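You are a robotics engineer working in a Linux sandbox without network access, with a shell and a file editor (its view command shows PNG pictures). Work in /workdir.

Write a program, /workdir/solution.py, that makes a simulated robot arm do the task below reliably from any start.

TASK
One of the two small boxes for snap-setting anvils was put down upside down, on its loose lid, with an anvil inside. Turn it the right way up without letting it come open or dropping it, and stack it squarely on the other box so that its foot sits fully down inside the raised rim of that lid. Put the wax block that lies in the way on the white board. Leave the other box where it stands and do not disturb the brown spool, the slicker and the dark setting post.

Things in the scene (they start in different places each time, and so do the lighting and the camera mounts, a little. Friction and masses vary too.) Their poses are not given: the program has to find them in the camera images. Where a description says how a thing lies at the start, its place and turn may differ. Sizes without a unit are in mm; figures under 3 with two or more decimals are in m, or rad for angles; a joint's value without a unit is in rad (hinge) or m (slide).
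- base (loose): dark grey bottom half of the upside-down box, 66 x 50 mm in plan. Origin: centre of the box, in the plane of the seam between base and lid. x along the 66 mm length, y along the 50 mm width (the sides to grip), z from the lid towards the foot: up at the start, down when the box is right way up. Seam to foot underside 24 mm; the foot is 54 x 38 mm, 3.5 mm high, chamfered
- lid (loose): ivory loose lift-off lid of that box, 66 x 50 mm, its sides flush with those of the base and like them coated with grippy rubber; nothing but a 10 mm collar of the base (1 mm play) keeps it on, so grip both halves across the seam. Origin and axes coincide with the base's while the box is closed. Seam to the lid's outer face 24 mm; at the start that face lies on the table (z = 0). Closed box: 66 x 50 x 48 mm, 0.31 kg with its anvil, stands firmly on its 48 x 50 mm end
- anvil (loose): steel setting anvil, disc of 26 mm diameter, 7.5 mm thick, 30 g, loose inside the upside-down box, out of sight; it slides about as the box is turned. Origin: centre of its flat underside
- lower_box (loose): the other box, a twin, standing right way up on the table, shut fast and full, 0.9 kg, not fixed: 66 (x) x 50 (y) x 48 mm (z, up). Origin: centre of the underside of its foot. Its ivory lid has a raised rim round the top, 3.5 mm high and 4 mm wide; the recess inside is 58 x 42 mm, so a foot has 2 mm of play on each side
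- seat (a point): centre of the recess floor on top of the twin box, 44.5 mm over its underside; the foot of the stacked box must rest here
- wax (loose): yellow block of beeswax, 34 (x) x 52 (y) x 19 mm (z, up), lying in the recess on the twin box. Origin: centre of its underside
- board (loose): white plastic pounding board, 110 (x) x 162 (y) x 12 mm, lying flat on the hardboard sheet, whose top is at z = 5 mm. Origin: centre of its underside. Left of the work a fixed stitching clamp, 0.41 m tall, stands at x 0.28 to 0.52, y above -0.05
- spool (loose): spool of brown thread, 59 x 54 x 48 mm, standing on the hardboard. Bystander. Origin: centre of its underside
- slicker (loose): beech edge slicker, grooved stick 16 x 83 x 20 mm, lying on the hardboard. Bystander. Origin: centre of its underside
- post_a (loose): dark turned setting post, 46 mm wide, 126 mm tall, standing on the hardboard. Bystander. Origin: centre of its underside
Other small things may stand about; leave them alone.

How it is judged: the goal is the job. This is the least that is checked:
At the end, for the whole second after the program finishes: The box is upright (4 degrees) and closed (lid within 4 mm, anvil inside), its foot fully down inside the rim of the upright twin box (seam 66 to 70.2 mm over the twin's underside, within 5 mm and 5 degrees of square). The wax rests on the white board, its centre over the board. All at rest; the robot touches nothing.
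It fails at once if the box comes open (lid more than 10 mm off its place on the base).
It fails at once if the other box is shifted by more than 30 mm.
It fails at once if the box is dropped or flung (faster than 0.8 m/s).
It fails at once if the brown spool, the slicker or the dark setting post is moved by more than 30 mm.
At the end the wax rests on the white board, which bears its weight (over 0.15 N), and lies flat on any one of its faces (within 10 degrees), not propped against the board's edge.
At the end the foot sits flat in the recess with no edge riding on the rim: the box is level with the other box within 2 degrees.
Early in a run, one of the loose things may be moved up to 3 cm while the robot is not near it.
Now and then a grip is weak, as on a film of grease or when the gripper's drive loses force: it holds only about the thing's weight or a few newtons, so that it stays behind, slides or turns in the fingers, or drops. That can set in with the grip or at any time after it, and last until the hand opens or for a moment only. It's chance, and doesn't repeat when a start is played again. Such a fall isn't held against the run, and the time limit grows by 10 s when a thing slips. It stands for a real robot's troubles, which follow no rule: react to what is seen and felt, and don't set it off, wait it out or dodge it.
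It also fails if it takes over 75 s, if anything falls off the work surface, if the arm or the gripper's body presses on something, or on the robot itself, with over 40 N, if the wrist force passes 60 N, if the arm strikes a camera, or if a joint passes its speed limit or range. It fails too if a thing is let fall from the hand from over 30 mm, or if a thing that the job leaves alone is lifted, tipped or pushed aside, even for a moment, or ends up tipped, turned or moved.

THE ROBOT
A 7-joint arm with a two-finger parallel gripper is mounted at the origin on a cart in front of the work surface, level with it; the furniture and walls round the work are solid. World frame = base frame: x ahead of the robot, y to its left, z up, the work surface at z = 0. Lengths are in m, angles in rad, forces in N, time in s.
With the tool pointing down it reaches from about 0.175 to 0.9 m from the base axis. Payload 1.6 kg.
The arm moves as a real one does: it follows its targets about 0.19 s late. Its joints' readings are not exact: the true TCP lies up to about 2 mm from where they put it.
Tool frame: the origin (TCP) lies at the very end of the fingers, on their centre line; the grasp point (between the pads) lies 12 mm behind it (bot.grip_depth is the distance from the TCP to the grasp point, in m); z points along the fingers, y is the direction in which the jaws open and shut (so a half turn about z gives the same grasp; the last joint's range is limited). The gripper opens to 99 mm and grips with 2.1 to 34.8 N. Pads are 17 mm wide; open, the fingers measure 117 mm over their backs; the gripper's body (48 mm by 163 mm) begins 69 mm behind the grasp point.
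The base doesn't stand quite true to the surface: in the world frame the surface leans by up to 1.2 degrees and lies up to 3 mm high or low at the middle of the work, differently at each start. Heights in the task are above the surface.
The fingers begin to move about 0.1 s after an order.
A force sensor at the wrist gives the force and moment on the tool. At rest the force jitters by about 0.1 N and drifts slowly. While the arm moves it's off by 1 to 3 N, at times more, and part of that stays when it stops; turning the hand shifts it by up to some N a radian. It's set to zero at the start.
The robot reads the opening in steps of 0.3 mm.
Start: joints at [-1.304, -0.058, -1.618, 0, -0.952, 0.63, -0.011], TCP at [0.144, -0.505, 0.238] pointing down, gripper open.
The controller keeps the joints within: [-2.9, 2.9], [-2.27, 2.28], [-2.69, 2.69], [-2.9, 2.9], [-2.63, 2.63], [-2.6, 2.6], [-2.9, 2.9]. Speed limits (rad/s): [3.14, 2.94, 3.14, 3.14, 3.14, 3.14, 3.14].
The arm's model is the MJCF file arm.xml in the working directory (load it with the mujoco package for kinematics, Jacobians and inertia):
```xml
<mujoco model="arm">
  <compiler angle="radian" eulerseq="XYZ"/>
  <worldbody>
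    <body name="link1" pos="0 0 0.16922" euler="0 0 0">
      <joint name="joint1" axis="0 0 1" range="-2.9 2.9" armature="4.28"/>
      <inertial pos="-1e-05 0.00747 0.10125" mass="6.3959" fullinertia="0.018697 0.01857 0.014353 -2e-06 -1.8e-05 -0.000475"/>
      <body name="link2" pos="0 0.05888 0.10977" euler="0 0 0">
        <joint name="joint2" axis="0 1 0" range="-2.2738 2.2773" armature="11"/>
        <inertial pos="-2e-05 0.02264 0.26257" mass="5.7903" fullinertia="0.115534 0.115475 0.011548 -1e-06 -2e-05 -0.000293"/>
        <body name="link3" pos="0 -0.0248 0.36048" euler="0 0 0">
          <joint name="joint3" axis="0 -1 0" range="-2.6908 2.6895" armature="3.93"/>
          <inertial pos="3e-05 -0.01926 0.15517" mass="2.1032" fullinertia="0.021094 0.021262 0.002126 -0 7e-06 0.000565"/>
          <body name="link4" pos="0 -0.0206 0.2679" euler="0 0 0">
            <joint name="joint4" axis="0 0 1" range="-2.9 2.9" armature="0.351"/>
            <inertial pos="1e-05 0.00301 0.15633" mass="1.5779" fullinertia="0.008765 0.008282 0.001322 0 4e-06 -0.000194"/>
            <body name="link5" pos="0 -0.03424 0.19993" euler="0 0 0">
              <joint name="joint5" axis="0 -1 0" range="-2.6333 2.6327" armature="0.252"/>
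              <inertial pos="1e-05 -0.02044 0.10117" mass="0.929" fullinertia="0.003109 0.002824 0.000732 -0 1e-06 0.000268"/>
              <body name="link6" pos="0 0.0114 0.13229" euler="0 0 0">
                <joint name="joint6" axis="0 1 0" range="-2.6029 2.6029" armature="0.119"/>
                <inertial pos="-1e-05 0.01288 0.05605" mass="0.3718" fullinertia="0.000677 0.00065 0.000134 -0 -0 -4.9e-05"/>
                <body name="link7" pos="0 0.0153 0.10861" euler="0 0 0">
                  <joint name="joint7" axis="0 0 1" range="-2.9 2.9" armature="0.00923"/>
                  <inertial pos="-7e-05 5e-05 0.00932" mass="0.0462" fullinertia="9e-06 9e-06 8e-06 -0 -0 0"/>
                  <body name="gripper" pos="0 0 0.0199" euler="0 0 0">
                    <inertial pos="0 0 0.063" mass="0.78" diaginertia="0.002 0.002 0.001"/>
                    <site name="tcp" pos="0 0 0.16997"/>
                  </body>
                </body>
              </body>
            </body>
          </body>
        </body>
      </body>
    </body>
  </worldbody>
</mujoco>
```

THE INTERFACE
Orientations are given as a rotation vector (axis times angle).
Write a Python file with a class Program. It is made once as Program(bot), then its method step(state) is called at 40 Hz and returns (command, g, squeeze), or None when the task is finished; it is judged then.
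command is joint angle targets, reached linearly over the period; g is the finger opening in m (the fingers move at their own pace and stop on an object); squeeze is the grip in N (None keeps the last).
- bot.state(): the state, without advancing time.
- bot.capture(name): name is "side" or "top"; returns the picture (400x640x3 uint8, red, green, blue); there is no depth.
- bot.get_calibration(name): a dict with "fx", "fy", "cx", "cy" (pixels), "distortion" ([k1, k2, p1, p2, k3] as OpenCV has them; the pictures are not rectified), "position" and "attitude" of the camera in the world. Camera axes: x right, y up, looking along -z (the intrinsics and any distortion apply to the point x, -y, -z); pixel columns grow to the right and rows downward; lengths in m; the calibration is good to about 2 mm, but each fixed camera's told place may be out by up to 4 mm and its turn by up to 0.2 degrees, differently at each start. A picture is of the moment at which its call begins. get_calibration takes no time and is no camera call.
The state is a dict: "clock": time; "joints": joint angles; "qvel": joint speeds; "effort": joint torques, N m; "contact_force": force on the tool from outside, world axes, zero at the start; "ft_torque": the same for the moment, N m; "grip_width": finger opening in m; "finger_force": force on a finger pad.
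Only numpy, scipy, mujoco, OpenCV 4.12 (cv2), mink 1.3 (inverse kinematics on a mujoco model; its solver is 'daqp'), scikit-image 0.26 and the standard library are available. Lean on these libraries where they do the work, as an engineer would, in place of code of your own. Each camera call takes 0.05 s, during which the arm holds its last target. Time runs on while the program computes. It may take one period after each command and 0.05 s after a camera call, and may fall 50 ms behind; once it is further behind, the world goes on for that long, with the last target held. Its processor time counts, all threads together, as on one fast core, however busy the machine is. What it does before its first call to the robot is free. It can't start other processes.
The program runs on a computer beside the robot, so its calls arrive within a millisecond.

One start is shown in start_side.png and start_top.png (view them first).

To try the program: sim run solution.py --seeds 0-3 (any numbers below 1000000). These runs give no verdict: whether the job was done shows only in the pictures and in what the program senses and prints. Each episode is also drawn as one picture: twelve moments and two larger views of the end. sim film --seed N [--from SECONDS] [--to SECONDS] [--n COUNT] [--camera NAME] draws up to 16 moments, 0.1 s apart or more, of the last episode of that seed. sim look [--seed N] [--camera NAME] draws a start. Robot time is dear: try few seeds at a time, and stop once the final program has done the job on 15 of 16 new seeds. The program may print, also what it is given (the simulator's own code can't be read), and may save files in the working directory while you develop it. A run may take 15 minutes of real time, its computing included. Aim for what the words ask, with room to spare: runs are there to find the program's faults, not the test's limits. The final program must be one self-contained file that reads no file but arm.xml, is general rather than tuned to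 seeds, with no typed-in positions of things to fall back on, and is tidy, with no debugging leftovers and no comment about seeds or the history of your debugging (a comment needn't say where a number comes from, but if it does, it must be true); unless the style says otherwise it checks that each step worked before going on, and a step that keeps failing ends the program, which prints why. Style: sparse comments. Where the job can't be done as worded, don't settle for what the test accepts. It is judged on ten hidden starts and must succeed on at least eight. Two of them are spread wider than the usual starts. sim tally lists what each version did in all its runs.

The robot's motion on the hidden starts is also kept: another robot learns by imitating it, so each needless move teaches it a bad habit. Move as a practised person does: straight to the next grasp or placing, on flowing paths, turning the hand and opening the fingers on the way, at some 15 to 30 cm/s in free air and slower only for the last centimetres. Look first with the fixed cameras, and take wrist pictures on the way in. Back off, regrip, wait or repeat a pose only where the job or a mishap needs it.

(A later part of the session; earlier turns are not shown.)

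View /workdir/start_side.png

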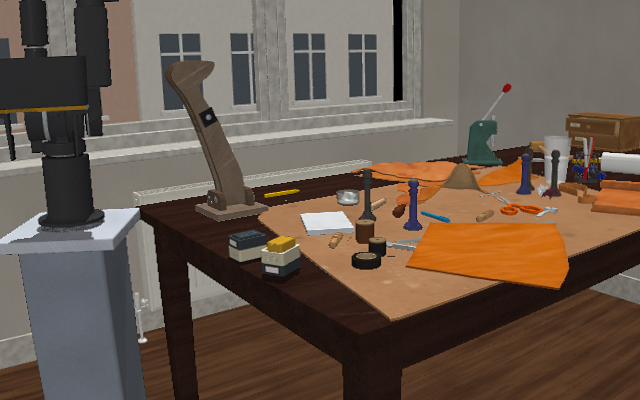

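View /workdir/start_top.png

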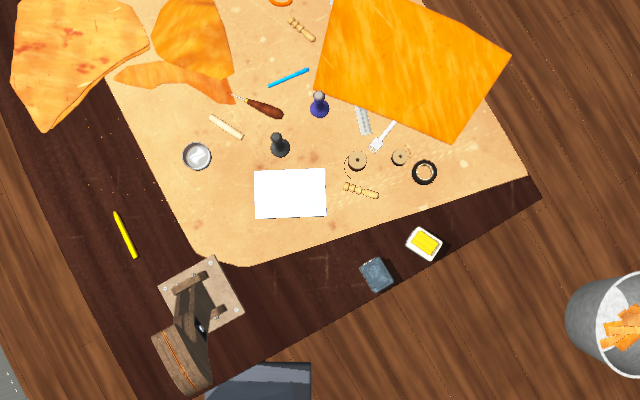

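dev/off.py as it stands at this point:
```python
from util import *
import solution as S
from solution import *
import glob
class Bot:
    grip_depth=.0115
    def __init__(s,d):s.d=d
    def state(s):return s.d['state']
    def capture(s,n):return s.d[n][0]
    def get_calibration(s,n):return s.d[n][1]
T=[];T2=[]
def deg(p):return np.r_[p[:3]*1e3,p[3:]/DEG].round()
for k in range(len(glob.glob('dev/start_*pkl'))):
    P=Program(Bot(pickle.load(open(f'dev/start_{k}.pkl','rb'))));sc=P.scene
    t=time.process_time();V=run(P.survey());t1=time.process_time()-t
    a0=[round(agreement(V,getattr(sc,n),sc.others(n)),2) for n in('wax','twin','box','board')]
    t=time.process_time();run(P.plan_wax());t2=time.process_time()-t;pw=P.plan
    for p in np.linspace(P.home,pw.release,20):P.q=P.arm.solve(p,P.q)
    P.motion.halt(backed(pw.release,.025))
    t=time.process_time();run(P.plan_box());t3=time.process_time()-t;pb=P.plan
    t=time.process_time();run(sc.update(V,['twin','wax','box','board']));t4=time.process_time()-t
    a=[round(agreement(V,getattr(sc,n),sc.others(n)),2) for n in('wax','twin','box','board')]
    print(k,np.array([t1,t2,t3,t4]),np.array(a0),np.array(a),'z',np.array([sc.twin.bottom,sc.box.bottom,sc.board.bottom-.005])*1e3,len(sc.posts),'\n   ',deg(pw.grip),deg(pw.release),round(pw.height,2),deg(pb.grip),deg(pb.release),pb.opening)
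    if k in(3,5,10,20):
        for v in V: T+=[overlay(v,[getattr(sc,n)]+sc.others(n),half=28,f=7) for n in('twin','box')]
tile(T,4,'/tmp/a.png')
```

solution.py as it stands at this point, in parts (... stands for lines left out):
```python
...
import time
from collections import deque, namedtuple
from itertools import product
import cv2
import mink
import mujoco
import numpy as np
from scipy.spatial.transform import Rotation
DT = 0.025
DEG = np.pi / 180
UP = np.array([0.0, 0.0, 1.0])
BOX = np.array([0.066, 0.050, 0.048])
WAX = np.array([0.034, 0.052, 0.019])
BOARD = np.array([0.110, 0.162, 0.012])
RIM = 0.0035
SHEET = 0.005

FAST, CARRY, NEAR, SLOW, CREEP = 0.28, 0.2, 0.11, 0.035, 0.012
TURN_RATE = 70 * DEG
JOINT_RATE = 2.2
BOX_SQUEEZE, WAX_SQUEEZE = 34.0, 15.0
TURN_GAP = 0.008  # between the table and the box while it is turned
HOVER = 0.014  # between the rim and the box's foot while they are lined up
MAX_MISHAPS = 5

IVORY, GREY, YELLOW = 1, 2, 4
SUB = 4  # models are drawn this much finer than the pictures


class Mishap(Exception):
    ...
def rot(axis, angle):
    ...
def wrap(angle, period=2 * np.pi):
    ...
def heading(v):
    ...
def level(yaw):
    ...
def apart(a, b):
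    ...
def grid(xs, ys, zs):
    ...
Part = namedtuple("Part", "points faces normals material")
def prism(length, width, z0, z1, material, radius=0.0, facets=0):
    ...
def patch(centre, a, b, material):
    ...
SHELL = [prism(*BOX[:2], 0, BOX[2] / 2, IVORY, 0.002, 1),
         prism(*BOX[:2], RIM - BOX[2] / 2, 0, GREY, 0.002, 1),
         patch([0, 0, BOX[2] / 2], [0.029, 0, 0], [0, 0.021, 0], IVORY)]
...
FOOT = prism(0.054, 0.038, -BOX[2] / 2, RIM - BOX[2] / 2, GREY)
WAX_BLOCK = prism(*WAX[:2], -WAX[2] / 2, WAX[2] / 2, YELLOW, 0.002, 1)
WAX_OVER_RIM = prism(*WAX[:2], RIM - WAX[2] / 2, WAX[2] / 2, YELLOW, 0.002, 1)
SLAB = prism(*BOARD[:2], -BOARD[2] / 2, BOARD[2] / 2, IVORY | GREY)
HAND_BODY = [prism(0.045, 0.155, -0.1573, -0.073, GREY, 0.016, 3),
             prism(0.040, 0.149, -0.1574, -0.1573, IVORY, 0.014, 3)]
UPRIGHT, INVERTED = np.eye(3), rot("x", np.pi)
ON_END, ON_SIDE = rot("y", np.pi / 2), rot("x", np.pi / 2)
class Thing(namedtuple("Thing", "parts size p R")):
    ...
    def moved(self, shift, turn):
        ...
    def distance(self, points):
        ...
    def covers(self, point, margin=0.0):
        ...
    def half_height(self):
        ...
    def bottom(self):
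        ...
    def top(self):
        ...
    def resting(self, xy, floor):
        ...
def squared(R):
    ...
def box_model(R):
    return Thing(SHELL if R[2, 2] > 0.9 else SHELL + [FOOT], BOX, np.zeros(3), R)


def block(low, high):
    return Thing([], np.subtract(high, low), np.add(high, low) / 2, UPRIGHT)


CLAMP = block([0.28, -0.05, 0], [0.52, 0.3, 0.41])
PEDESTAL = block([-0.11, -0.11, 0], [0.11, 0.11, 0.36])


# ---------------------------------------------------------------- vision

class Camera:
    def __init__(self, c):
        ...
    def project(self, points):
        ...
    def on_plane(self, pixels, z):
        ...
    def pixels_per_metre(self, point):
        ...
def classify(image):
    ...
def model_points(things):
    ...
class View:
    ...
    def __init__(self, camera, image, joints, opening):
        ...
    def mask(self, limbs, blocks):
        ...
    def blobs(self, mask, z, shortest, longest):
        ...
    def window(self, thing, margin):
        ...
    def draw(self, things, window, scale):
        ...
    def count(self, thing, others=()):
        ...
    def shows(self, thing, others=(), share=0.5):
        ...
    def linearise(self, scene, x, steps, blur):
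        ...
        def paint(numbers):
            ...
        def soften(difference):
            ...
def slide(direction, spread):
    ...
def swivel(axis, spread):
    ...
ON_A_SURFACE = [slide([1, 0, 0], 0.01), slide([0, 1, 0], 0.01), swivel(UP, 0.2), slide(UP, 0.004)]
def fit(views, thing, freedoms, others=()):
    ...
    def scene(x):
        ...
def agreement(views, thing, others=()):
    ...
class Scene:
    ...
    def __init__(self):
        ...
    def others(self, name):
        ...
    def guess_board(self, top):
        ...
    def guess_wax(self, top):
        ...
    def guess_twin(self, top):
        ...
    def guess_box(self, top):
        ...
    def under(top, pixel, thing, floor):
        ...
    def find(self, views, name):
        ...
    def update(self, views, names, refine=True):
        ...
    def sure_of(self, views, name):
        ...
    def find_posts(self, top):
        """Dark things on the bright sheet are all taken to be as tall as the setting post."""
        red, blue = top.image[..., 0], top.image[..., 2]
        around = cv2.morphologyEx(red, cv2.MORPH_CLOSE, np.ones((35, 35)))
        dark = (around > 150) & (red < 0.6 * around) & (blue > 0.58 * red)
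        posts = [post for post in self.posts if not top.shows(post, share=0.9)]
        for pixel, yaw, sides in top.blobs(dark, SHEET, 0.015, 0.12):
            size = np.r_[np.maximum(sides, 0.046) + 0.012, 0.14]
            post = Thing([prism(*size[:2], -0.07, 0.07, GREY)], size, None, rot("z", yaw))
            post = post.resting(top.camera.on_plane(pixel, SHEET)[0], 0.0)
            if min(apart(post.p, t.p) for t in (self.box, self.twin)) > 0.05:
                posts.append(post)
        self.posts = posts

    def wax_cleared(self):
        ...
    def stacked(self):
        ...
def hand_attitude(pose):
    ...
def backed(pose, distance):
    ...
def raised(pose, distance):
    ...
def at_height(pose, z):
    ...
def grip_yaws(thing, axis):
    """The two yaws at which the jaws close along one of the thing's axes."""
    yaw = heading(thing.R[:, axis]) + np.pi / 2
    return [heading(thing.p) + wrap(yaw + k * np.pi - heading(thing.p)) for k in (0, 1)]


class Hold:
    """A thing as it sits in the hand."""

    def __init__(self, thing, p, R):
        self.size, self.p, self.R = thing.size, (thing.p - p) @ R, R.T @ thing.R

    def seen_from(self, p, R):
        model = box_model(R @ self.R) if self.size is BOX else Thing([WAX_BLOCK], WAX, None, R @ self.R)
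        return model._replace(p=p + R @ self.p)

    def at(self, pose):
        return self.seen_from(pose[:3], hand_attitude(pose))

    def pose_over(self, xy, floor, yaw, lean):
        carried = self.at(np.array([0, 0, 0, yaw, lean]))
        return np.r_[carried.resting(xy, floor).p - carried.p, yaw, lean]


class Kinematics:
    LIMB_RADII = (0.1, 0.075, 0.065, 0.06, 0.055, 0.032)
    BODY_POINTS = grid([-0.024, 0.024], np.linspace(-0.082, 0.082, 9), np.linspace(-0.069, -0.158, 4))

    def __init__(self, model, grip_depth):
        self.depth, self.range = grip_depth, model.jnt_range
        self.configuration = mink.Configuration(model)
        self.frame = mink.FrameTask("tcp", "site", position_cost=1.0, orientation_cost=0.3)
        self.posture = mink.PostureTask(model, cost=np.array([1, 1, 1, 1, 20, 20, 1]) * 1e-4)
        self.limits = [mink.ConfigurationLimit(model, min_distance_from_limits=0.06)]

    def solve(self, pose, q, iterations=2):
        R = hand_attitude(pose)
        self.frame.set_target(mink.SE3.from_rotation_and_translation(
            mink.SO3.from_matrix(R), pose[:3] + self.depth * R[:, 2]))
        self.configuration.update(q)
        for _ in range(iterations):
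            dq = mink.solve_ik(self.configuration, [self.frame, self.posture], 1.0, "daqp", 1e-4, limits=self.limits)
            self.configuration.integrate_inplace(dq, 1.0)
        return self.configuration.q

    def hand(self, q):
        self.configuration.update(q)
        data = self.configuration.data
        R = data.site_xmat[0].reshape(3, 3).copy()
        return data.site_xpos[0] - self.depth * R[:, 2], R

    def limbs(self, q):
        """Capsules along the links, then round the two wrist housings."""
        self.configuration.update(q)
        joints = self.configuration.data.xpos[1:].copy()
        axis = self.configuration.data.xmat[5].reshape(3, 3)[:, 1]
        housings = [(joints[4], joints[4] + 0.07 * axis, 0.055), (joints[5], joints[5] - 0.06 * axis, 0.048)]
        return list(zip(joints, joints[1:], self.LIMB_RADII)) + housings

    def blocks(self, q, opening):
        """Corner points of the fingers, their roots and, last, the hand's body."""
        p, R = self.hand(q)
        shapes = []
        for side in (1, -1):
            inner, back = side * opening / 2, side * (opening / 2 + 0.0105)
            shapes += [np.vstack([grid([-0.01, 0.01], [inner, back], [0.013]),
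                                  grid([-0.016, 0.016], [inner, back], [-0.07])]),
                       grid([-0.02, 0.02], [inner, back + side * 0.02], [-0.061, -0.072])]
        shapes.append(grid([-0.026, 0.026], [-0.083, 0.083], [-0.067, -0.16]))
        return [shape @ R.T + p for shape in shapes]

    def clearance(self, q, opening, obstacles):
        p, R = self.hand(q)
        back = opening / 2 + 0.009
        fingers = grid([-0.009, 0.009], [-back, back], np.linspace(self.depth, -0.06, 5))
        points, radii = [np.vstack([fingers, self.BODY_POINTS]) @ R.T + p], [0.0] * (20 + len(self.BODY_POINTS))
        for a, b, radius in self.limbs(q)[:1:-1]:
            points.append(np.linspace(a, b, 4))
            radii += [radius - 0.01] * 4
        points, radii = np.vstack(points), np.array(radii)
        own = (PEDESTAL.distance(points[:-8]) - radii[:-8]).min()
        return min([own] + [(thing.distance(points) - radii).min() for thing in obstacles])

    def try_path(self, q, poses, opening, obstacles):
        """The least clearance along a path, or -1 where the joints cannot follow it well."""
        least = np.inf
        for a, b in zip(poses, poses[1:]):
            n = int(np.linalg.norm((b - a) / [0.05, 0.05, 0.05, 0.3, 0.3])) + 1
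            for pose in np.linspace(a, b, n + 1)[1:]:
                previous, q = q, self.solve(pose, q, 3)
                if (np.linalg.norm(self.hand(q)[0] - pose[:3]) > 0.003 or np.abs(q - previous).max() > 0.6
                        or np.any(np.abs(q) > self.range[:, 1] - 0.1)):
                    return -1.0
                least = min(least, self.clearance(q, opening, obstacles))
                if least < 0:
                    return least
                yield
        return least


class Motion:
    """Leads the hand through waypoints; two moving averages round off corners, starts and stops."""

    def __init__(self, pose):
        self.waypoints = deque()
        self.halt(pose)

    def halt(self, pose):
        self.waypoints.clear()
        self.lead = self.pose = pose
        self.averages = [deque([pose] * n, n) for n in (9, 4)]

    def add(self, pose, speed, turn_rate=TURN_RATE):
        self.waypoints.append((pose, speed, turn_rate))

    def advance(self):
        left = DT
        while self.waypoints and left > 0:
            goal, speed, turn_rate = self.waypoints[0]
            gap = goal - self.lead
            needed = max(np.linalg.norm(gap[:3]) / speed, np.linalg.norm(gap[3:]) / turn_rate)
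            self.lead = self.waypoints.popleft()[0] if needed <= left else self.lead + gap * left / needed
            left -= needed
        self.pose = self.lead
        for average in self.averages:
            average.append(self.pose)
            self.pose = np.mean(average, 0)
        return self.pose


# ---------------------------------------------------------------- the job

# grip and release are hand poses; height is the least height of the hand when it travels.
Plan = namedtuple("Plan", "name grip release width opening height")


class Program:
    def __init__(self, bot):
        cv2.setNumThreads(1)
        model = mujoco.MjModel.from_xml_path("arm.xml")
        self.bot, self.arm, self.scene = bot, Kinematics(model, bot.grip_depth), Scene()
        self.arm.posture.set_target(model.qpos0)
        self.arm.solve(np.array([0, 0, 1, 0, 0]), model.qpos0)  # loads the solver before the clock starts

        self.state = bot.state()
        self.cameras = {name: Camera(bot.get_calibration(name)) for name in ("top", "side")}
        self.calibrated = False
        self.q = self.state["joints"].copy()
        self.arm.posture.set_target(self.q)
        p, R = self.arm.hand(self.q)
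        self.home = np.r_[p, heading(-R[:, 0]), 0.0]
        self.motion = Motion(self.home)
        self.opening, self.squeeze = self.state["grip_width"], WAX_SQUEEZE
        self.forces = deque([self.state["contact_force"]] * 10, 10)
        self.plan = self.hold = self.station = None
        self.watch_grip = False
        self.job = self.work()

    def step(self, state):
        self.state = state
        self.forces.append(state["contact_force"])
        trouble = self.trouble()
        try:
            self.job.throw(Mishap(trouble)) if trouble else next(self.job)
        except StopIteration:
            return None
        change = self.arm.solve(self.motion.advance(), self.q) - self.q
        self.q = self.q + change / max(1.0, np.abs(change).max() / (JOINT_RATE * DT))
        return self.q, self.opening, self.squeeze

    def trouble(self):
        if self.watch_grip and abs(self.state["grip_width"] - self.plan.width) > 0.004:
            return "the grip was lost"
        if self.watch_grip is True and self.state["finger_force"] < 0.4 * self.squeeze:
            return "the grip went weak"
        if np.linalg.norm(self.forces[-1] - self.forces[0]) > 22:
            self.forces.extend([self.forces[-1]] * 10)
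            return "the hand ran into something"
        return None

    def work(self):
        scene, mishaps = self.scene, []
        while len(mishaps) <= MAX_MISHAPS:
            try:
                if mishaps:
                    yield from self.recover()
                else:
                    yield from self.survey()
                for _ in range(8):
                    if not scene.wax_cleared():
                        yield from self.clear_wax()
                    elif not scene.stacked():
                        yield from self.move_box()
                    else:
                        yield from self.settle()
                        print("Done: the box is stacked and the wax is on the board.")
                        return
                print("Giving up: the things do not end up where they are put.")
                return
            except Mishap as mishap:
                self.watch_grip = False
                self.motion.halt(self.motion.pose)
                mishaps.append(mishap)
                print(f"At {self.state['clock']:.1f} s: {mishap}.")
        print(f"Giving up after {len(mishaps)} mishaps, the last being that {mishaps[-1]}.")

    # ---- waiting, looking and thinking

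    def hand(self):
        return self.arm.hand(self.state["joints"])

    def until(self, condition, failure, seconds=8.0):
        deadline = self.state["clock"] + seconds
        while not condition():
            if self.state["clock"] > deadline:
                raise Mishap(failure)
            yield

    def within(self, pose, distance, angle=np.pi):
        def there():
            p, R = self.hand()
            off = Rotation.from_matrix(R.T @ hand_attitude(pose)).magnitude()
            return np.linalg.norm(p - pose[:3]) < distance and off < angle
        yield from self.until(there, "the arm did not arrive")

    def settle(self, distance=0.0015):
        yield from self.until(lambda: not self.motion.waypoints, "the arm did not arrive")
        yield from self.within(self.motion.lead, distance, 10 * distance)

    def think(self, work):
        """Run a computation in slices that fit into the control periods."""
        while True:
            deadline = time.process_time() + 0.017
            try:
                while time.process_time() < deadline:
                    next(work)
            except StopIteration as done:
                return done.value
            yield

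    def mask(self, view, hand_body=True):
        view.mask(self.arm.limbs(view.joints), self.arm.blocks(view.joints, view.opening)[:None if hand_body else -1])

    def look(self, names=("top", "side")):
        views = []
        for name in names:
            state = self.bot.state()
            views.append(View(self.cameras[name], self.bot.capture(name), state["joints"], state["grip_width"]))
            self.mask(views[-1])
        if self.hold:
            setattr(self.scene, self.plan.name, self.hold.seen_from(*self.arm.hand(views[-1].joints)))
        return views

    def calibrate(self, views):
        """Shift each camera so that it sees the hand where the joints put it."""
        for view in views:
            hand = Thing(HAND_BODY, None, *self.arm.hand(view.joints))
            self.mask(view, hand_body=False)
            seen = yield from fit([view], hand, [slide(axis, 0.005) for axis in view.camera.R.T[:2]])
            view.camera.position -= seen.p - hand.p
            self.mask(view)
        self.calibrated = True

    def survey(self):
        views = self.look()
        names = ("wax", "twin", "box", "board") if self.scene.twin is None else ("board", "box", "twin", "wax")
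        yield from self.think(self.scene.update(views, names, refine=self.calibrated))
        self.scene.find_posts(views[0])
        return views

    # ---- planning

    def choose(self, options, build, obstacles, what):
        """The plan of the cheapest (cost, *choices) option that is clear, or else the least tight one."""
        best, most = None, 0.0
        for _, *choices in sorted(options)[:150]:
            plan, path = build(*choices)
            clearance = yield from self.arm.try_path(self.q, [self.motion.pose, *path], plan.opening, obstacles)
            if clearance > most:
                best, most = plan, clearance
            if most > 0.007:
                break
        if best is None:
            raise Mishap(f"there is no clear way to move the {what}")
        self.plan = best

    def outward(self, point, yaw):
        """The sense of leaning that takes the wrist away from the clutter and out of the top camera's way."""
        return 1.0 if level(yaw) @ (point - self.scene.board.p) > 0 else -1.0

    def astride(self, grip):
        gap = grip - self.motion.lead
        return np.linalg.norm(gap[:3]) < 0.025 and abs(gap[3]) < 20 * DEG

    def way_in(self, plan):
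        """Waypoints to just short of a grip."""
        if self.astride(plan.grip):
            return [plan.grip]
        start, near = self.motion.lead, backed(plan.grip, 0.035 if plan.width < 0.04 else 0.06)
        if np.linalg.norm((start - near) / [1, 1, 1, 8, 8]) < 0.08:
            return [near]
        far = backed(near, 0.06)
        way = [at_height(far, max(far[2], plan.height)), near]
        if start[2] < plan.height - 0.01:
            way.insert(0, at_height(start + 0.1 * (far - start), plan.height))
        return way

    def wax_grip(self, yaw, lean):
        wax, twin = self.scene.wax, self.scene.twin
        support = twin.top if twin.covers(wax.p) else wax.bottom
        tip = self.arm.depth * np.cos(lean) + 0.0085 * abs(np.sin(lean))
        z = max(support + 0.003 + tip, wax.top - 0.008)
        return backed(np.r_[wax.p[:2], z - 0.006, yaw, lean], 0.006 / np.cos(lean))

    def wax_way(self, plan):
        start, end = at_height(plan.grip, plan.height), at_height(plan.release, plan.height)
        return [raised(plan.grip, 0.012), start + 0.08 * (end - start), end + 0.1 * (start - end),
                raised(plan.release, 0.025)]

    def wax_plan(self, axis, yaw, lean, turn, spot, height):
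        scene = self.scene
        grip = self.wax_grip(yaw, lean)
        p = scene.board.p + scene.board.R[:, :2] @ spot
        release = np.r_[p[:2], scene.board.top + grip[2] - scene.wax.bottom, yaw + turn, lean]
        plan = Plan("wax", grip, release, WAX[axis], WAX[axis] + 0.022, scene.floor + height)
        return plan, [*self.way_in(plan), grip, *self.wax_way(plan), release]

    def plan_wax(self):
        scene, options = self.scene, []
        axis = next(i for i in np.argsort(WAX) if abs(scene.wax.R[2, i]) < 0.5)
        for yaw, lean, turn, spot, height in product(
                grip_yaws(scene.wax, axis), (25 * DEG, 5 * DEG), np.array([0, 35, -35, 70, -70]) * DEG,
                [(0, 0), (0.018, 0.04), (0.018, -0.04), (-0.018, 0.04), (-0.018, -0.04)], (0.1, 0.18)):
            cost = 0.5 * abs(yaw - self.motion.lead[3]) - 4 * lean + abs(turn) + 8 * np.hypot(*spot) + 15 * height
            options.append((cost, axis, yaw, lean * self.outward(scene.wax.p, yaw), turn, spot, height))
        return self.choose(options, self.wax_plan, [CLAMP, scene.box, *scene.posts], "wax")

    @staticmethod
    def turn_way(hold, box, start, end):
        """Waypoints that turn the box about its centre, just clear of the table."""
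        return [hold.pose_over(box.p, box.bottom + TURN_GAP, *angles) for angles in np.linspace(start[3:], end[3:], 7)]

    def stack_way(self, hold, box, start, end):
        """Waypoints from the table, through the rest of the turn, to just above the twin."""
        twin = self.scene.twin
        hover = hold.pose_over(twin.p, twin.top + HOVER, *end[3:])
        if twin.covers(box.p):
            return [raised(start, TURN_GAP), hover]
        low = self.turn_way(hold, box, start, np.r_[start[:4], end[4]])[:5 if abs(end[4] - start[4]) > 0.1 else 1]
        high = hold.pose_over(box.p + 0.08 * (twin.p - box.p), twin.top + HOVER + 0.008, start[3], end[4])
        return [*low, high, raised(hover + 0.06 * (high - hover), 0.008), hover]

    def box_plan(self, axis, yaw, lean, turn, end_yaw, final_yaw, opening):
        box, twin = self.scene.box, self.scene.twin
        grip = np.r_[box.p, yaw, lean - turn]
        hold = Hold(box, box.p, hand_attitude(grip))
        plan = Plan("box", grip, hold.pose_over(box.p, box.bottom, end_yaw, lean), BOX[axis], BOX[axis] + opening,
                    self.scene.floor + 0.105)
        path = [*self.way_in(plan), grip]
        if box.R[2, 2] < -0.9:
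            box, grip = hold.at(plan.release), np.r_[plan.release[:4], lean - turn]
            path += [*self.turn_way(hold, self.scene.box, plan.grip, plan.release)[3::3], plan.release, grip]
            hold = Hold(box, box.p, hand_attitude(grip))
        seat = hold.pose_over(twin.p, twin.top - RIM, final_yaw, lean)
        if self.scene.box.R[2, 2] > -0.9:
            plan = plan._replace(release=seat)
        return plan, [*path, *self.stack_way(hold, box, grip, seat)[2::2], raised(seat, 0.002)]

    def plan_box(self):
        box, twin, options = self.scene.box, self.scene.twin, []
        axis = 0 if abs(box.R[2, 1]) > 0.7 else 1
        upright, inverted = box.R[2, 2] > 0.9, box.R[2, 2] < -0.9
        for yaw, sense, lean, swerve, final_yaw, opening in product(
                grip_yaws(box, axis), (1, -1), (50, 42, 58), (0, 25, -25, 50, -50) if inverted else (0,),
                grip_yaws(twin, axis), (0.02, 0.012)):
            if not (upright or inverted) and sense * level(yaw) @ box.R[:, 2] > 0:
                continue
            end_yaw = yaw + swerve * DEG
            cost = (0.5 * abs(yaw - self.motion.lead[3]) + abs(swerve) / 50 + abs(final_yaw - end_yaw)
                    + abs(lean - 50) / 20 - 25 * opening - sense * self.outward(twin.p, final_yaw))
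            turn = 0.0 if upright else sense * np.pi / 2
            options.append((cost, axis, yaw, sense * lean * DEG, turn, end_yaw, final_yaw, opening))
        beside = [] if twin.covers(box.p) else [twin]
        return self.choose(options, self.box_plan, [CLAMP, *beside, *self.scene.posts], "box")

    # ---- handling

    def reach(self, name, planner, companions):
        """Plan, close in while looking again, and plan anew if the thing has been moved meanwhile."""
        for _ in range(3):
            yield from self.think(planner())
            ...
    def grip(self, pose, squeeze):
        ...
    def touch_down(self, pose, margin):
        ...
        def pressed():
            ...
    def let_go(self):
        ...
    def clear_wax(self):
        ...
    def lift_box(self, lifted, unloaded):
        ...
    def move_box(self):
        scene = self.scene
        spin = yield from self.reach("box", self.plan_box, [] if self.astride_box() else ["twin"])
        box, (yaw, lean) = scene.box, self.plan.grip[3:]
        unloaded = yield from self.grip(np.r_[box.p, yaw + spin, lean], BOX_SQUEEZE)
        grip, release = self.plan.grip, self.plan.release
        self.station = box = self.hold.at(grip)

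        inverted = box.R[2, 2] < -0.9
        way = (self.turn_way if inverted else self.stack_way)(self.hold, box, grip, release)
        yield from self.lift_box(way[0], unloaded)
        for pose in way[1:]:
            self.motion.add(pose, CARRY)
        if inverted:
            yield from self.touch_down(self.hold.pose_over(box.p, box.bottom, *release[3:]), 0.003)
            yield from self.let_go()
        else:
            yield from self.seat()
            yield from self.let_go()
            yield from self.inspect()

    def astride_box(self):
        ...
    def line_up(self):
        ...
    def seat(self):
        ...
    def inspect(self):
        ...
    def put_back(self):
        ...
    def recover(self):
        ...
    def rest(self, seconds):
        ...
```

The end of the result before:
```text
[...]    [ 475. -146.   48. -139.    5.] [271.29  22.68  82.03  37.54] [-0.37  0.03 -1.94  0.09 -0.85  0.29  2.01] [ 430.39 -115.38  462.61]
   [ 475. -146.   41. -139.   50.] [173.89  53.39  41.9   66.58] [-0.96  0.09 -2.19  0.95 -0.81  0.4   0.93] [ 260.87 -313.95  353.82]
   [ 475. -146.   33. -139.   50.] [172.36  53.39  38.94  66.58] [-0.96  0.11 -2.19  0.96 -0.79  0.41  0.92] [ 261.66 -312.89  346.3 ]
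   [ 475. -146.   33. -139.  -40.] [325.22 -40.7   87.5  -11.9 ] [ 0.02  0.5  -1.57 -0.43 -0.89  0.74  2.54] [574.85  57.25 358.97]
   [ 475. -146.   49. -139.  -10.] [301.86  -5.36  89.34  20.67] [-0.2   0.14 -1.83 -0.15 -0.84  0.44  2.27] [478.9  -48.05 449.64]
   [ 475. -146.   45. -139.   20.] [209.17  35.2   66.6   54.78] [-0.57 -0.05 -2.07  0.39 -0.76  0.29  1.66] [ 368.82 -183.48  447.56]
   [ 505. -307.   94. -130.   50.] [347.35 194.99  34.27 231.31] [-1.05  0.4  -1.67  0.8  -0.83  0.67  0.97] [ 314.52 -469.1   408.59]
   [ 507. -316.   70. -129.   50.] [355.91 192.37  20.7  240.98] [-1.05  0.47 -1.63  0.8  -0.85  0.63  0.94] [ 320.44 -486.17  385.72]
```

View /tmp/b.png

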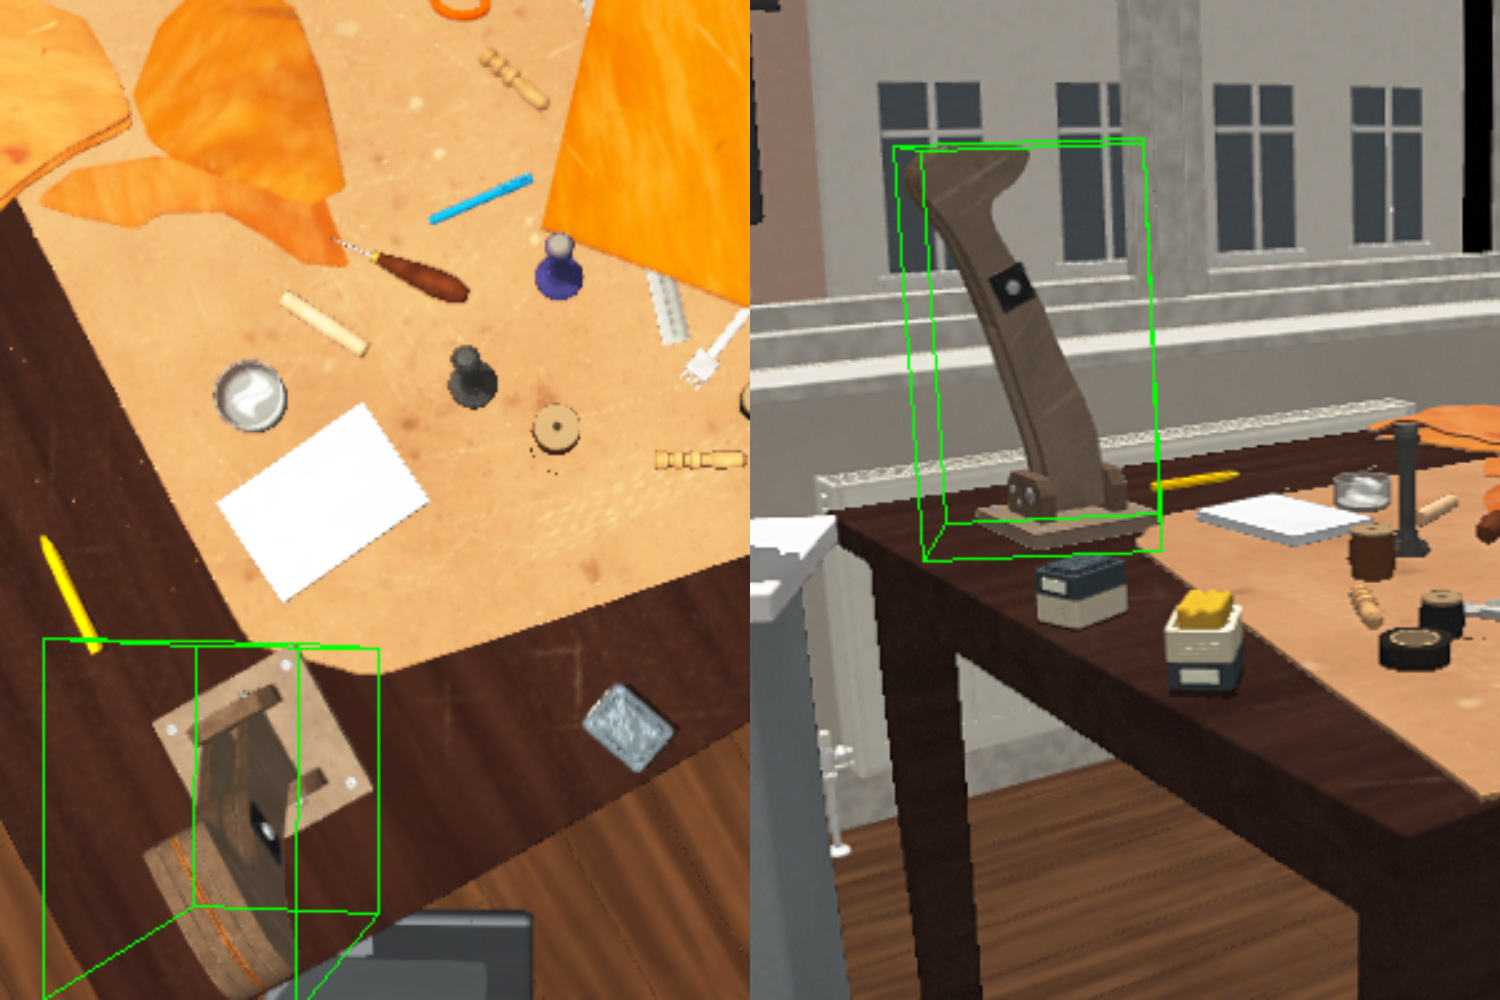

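```bash
cd /workdir; python - <<'E'
s=open('solution.py').read()
def rep(a,b):
    global s
    assert a in s,a
    s=s.replace(a,b)
def cut(a,b,new):
    global s
    s=s[:s.index(a)]+new+s[s.index(b):]
rep("CLAMP = block([0.28, -0.05, 0], [0.52, 0.3, 0.41])","CLAMP = [block([0.28, -0.05, 0], [x, 0.2, z]) for x, z in ((0.52, 0.08), (0.47, 0.26), (0.42, 0.41))]")
rep("[CLAMP, ","[*CLAMP, ")
rep("if min(apart(post.p, t.p) for t in (self.box, self.twin)) > 0.05:","if min(t.distance(post.p) for t in (self.box, self.twin, CLAMP[0])) > 0.025:")
cut('        housings = [','    def blocks','''        links = list(zip(joints, joints[1:], self.LIMB_RADII))
        links[3] = (joints[3], joints[4] + 0.04 * axis, self.LIMB_RADII[3])
        return links + [(joints[4], joints[4] + 0.07 * axis, 0.055), (joints[5], joints[5] - 0.06 * axis, 0.048)]

''')
rep("(0.1, 0.075, 0.065, 0.06, 0.055, 0.032)","(0.1, 0.075, 0.06, 0.055, 0.05, 0.035)")
cut('    def try_path','class Motion','''    def try_pose(self, pose, q, opening, obstacles, iterations=3):
        """The joints and their clearance at a pose; the clearance is -1 out of comfortable reach."""
        q = self.solve(pose, q, iterations)
        if np.linalg.norm(self.hand(q)[0] - pose[:3]) > 0.003 or np.any(np.abs(q) > self.range[:, 1] - 0.1):
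            return q, -1.0
        return q, self.clearance(q, opening, obstacles)

    def try_path(self, poses, q, opening, obstacles, to_beat):
        least = np.inf
        for a, b in zip(poses, poses[1:]):
            n = int(np.linalg.norm((b - a) / [0.05, 0.05, 0.05, 0.3, 0.3])) + 1
            for pose in np.linspace(a, b, n + 1)[1:]:
                previous, (q, clearance) = q, self.try_pose(pose, q, opening, obstacles)
                least = min(least, clearance if np.abs(q - previous).max() < 0.6 else -1.0)
                if least <= to_beat:
                    return least
                yield
        return least


''')
cut('    def choose(','    def outward(','''    def choose(self, options, build, obstacles, what):
        """Adopt the plan of the cheapest (cost, grip, *choices) option that is clear, or else the least tight."""
        best, most, tried = None, 0.002, {}

        def room(pose):
            key = tuple(pose.round(3))
            if key not in tried:
                q = np.r_[heading(pose), self.q[1:3], 0, self.q[4:6], heading(pose) - pose[3]]
                tried[key] = self.arm.try_pose(pose, np.clip(q, -2.6, 2.6), 0.05, obstacles, 6)[1]
            return tried[key]

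        for _, grip, *choices in sorted(options, key=lambda option: option[0]):
            if room(grip) > most:
                plan, stops, path = build(grip, *choices)
                if all(room(pose) > most for pose in stops):
                    clearance = yield from self.arm.try_path(
                        [self.motion.pose, *self.way_in(plan), grip, *path()], self.q, plan.opening, obstacles, most)
                    if clearance > most:
                        best, most = plan, clearance
            if most > 0.008:
                break
            yield
        if best is None:
            raise Mishap(f"there is no clear way to move the {what}")
        self.plan = best

''')
cut('    def wax_plan(','    # ---- handling','''    def wax_plan(self, grip, width, turn, spot, height):
        scene = self.scene
        p = scene.board.p + scene.board.R[:, :2] @ spot
        release = np.r_[p[:2], scene.board.top + grip[2] - scene.wax.bottom, grip[3] + turn, grip[4]]
        plan = Plan("wax", grip, release, width, width + 0.022, scene.floor + height)
        return plan, [release], lambda: [*self.wax_way(plan), release]

    def plan_wax(self):
        scene, options = self.scene, []
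        axis = next(i for i in np.argsort(WAX) if abs(scene.wax.R[2, i]) < 0.5)
        for yaw, lean in product(grip_yaws(scene.wax, axis), (25 * DEG, 5 * DEG)):
            grip = self.wax_grip(yaw, lean * self.outward(scene.wax.p, yaw))
            for turn, spot, height in product(np.array([0, 35, -35, 70, -70]) * DEG, BOARD_SPOTS, (0.1, 0.18)):
                cost = 0.5 * abs(yaw - self.motion.lead[3]) - 4 * lean + abs(turn) + 8 * np.hypot(*spot) + 15 * height
                options.append((cost, grip, WAX[axis], turn, spot, height))
        return self.choose(options, self.wax_plan, [*CLAMP, scene.box, *scene.posts], "wax")

    @staticmethod
    def turn_way(hold, start, end):
        """Waypoints that turn the box just clear of the table, the first straight above the start."""
        floor = hold.at(start).bottom + TURN_GAP
        return [hold.pose_over(hold.at(pose).p, floor, *pose[3:]) for pose in np.linspace(start, end, 7)]

    def stack_way(self, hold, start, end):
        """Waypoints from the table, through the rest of the turn, to just above the twin."""
        box, twin = hold.at(start), self.scene.twin
        hover = hold.pose_over(twin.p, twin.top + HOVER, *end[3:])
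        if twin.covers(box.p):
            return [raised(start, TURN_GAP), hover]
        low = self.turn_way(hold, start, np.r_[start[:4], end[4]])[:5 if abs(end[4] - start[4]) > 0.1 else 1]
        high = hold.pose_over(box.p + 0.08 * (twin.p - box.p), twin.top + HOVER + 0.008, start[3], end[4])
        return [*low, high, raised(hover + 0.06 * (high - hover), 0.008), hover]

    def box_plan(self, grip, width, opening, lean, final_yaw, station):
        """With a station (x, y, yaw), the box is stood on its end there and gripped anew."""
        box, twin = self.scene.box, self.scene.twin
        hold = Hold(box, box.p, hand_attitude(grip))
        seat = np.r_[twin.p + (BOX[2] - RIM) * UP, final_yaw, lean]
        release = seat if station is None else np.r_[station[:2], box.bottom + BOX[0] / 2, station[2], lean]
        plan = Plan("box", grip, release, width, width + opening, self.scene.floor + 0.105)
        if station is None:
            return plan, [seat], lambda: [*self.stack_way(hold, grip, seat), seat]
        regrip = np.r_[release[:4], grip[4]]

        def path():
            second = Hold(hold.at(release), regrip[:3], hand_attitude(regrip))
            return [*self.turn_way(hold, grip, release)[2::2], release, regrip,
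                    *self.stack_way(second, regrip, seat)[2:], seat]
        return plan, [release, regrip, seat], path

    def plan_box(self):
        box, twin, options = self.scene.box, self.scene.twin, []
        axis = 0 if abs(box.R[2, 1]) > 0.7 else 1
        upright, inverted = box.R[2, 2] > 0.9, box.R[2, 2] < -0.9
        gap = apart(box.p, twin.p)
        shifts = [shift for shift in (0.0, 0.05, 0.11) if shift == 0 or gap - shift > 0.115]
        stations = list(product(shifts, np.array([0, 25, -25, 50, -50]) * DEG)) if inverted else [(0.0, 0.0)]
        for yaw, sense, lean in product(grip_yaws(box, axis), (1, -1), (50, 42, 58, 66)):
            if not (upright or inverted) and sense * level(yaw) @ box.R[:, 2] > 0:
                continue
            grip = np.r_[box.p, yaw, sense * (lean - 90 * (not upright)) * DEG]
            for final_yaw in grip_yaws(twin, axis):
                base = (0.5 * abs(yaw - self.motion.lead[3]) + abs(lean - 50) / 25
                        - 0.7 * sense * self.outward(twin.p, final_yaw))
                for (shift, swerve), opening in product(stations, (0.02, 0.012)):
                    cost = base + 4 * shift + 1.3 * abs(swerve) + abs(final_yaw - yaw - swerve) - 40 * opening
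                    station = np.r_[(box.p + shift / gap * (twin.p - box.p))[:2], yaw + swerve] if inverted else None
                    options.append((cost, grip, BOX[axis], opening, sense * lean * DEG, final_yaw, station))
        beside = [] if twin.covers(box.p) else [twin]
        return self.choose(options, self.box_plan, [*CLAMP, *beside, *self.scene.posts], "box")

''')
rep("MAX_MISHAPS = 5","BOARD_SPOTS = [(0, 0), *product((0.018, -0.018), (0.04, -0.04))]\nMAX_MISHAPS = 5")
rep("(self.hold, box, grip, release)","(self.hold, grip, release)")
rep("self.touch_down(self.hold.pose_over(box.p, box.bottom, *release[3:]), 0.003)","self.touch_down(raised(way[-1], -TURN_GAP), 0.003)")
open('solution.py','w').write(s)
E
python dev/off.py
```

View /tmp/a.png

```text
0 [0.06 0.06 0.04 0.19] [0.8  0.83 0.89 0.95] [0.8  0.85 0.92 0.97] z [-0.06  2.1   5.52] 2 
    [ 554. -455.   65. -102.   25.] [ 653.    4.   38. -102.   25.] 0.1 [ 452. -273.   24. -131.  -24.] [ 452. -273.   33. -131.   66.] 0.07
1 [0.02 0.01 0.03 0.18] [0.8  0.78 0.84 0.95] [0.81 0.81 0.88 0.96] z [-0.44 -1.09 -0.39] 2 
    [ 467. -241.   65. -130.   25.] [ 597.  -56.   38. -130.   25.] 0.1 [ 529. -429.   24. -107.  -40.] [ 529. -429.   33. -107.   50.] 0.07
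2 [0.02 0.01 0.03 0.28] [0.68 0.64 0.72 0.94] [0.8  0.82 0.9  0.97] z [-7.35 -8.1  -4.99] 2 
    [ 437. -226.   65. -147.   25.] [ 684. -124.   38. -147.   25.] 0.1 [ 524. -437.   24. -120.  -40.] [ 524. -437.   33. -120.   50.] 0.07
3 [0.02 0.01 0.02 0.19] [0.81 0.79 0.9  0.96] [0.82 0.82 0.9  0.97] z [-0.64 -0.97  3.28] 3 
    [ 543. -423.   65. -137.   25.] [ 638. -159.   38. -137.   25.] 0.1 [ 500. -339.   24. -160.  -40.] [ 500. -339.   33. -160.   50.] 0.07
4 [0.01 0.01 0.03 0.15] [0.79 0.84 0.81 0.96] [0.8  0.86 0.86 0.97] z [ 0.9  -2.35  3.88] 3 
    [ 495. -219.   65. -147.   25.] [ 670. -108.   38. -147.   25.] 0.1 [ 521. -435.   24. -130.  -40.] [ 521. -435.   33. -130.   50.] 0.07
5 [0.02 0.01 0.02 0.25] [0.76 0.74 0.83 0.97] [0.8  0.85 0.88 0.98] z [4.3  4.61 3.03] 3 
    [ 509. -378.   65. -145.   25.] [ 604.  -42.   38. -145.   25.] 0.1 [ 489. -267.   24. -152.  -40.] [ 489. -267.   33. -152.   50.] 0.07
6 [0.01 0.01 0.08 0.23] [0.83 0.67 0.78 0.94] [0.81 0.87 0.9  0.95] z [5.53 7.31 3.7 ] 3 
    [ 528. -422.   65. -139.   25.] [ 710. -124.   38. -139.   25.] 0.1 [ 421. -178.   24. -125.   48.] [ 466. -278.   33. -150.  -42.] 0.07
7 [0.02 0.01 0.02 0.2 ] [0.8  0.83 0.86 0.96] [0.78 0.8  0.89 0.97] z [ 1.7  -1.86  1.6 ] 2 
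    [ 480. -206.   65. -119.   25.] [ 641. -149.   38. -119.   25.] 0.1 [ 484. -326.   24. -122.  -32.] [ 484. -326.   33. -122.   58.] 0.07
8 [0.02 0.01 0.16 0.17] [0.73 0.72 0.77 0.95] [0.73 0.69 0.8  0.95] z [ 6.84  2.08 -1.77] 3 
    [ 438. -182.   65. -106.   25.] [ 672.  -75.   38. -106.   25.] 0.1 [ 513. -372.   24.   64.   32.] [ 513. -372.   33.   64.  -58.] 0.07
9 [0.02 0.01 0.13 0.14] [0.73 0.74 0.78 0.96] [0.74 0.84 0.79 0.98] z [-0.46 -0.71 -3.96] 3 
    [ 503. -369.   65. -106.   25.] [ 636.  -91.   38. -106.   25.] 0.1 [ 420. -223.   24.   63.  -40.] [ 445. -267.   33.   13.   50.] 0.07
10 [0.02 0.01 0.03 0.22] [0.68 0.72 0.77 0.95] [0.73 0.84 0.87 0.97] z [5.81 7.2  5.14] 2 
    [ 513. -350.   65. -116.   25.] [ 640. -101.   38. -116.   25.] 0.1 [ 465. -243.   24. -134.  -24.] [ 465. -243.   33. -134.   66.] 0.07
11 [0.02 0.01 0.02 0.18] [0.77 0.8  0.89 0.96] [0.76 0.84 0.9  0.96] z [ 1.39 -0.27  0.26] 2 
    [ 546. -449.   65. -125.   25.] [ 699. -134.   38. -125.   25.] 0.1 [ 481. -282.   24. -149.  -40.] [ 481. -282.   33. -149.   50.] 0.07
12 [0.02 0.02 0.03 0.26] [0.74 0.77 0.85 0.96] [0.75 0.8  0.86 0.96] z [-0.96 -0.02 -1.99] 4 
    [ 468. -164.   65. -139.   25.] [ 579.  -80.   38. -139.   25.] 0.1 [ 509. -375.   24. -117.  -40.] [ 509. -375.   33. -117.   50.] 0.07
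13 [0.02 0.01 0.06 0.18] [0.74 0.75 0.82 0.97] [0.78 0.88 0.9  0.97] z [5.42 3.41 1.95] 2 
    [ 446. -170.   65. -123.   25.] [ 657.  -99.   38. -123.   25.] 0.1 [ 514. -369.   24. -116.  -32.] [ 514. -369.   33. -116.   58.] 0.07
14 [0.02 0.01 0.02 0.26] [0.71 0.68 0.86 0.91] [0.78 0.78 0.92 0.92] z [-3.74 -3.58 -4.64] 3 
    [ 496. -274.   65. -122.   25.] [ 673. -170.   38. -122.   25.] 0.1 [ 531. -408.   24. -116.  -40.] [ 531. -408.   33. -116.   50.] 0.07
15 [0.03 0.01 0.03 0.16] [0.76 0.82 0.82 0.96] [0.77 0.87 0.9  0.97] z [2.13 4.01 1.1 ] 2 
    [ 450. -190.   65.  -90.   25.] [ 630. -170.   38.  -90.   25.] 0.1 [ 529. -403.   24. -109.  -40.] [ 529. -403.   33. -109.   50.] 0.07
16 [0.01 0.01 0.12 0.2 ] [0.72 0.68 0.84 0.97] [0.82 0.88 0.91 0.97] z [-6.09 -3.79 -1.7 ] 3 
    [ 524. -437.   65. -120.   25.] [ 683. -125.   38. -120.   25.] 0.1 [ 456. -223.   24. -125.   40.] [ 456. -223.   33. -175.  -50.] 0.07
17 [0.01 0.01 0.12 0.2 ] [0.7  0.67 0.83 0.97] [0.81 0.87 0.91 0.98] z [-6.65 -4.25 -3.99] 1 
    [ 527. -392.   65. -117.   25.] [ 673. -173.   38. -117.   25.] 0.1 [ 386. -170.   24.   27.  -40.] [ 414. -212.   33.    2.   50.] 0.07
18 [0.02 0.01 0.02 0.24] [0.78 0.84 0.86 0.91] [0.81 0.84 0.89 0.93] z [1.49 1.69 5.3 ] 3 
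    [ 439. -257.   65. -136.   25.] [ 659. -124.   38. -136.   25.] 0.1 [ 530. -375.   24. -128.  -40.] [ 530. -375.   33. -128.   50.] 0.07
Traceback (most recent call last):
  File "/workdir/dev/off.py", line 20, in <module>
    t=time.process_time();run(P.plan_box());t3=time.process_time()-t;pb=P.plan
                          ~~~^^^^^^^^^^^^^^
  File "/workdir/dev/util.py", line 7, in run
    while True: next(g)
                ~~~~^^^
  File "/workdir/solution.py", line 767, in choose
    raise Mishap(f"there is no clear way to move the {what}")
solution.Mishap: there is no clear way to move the box
```

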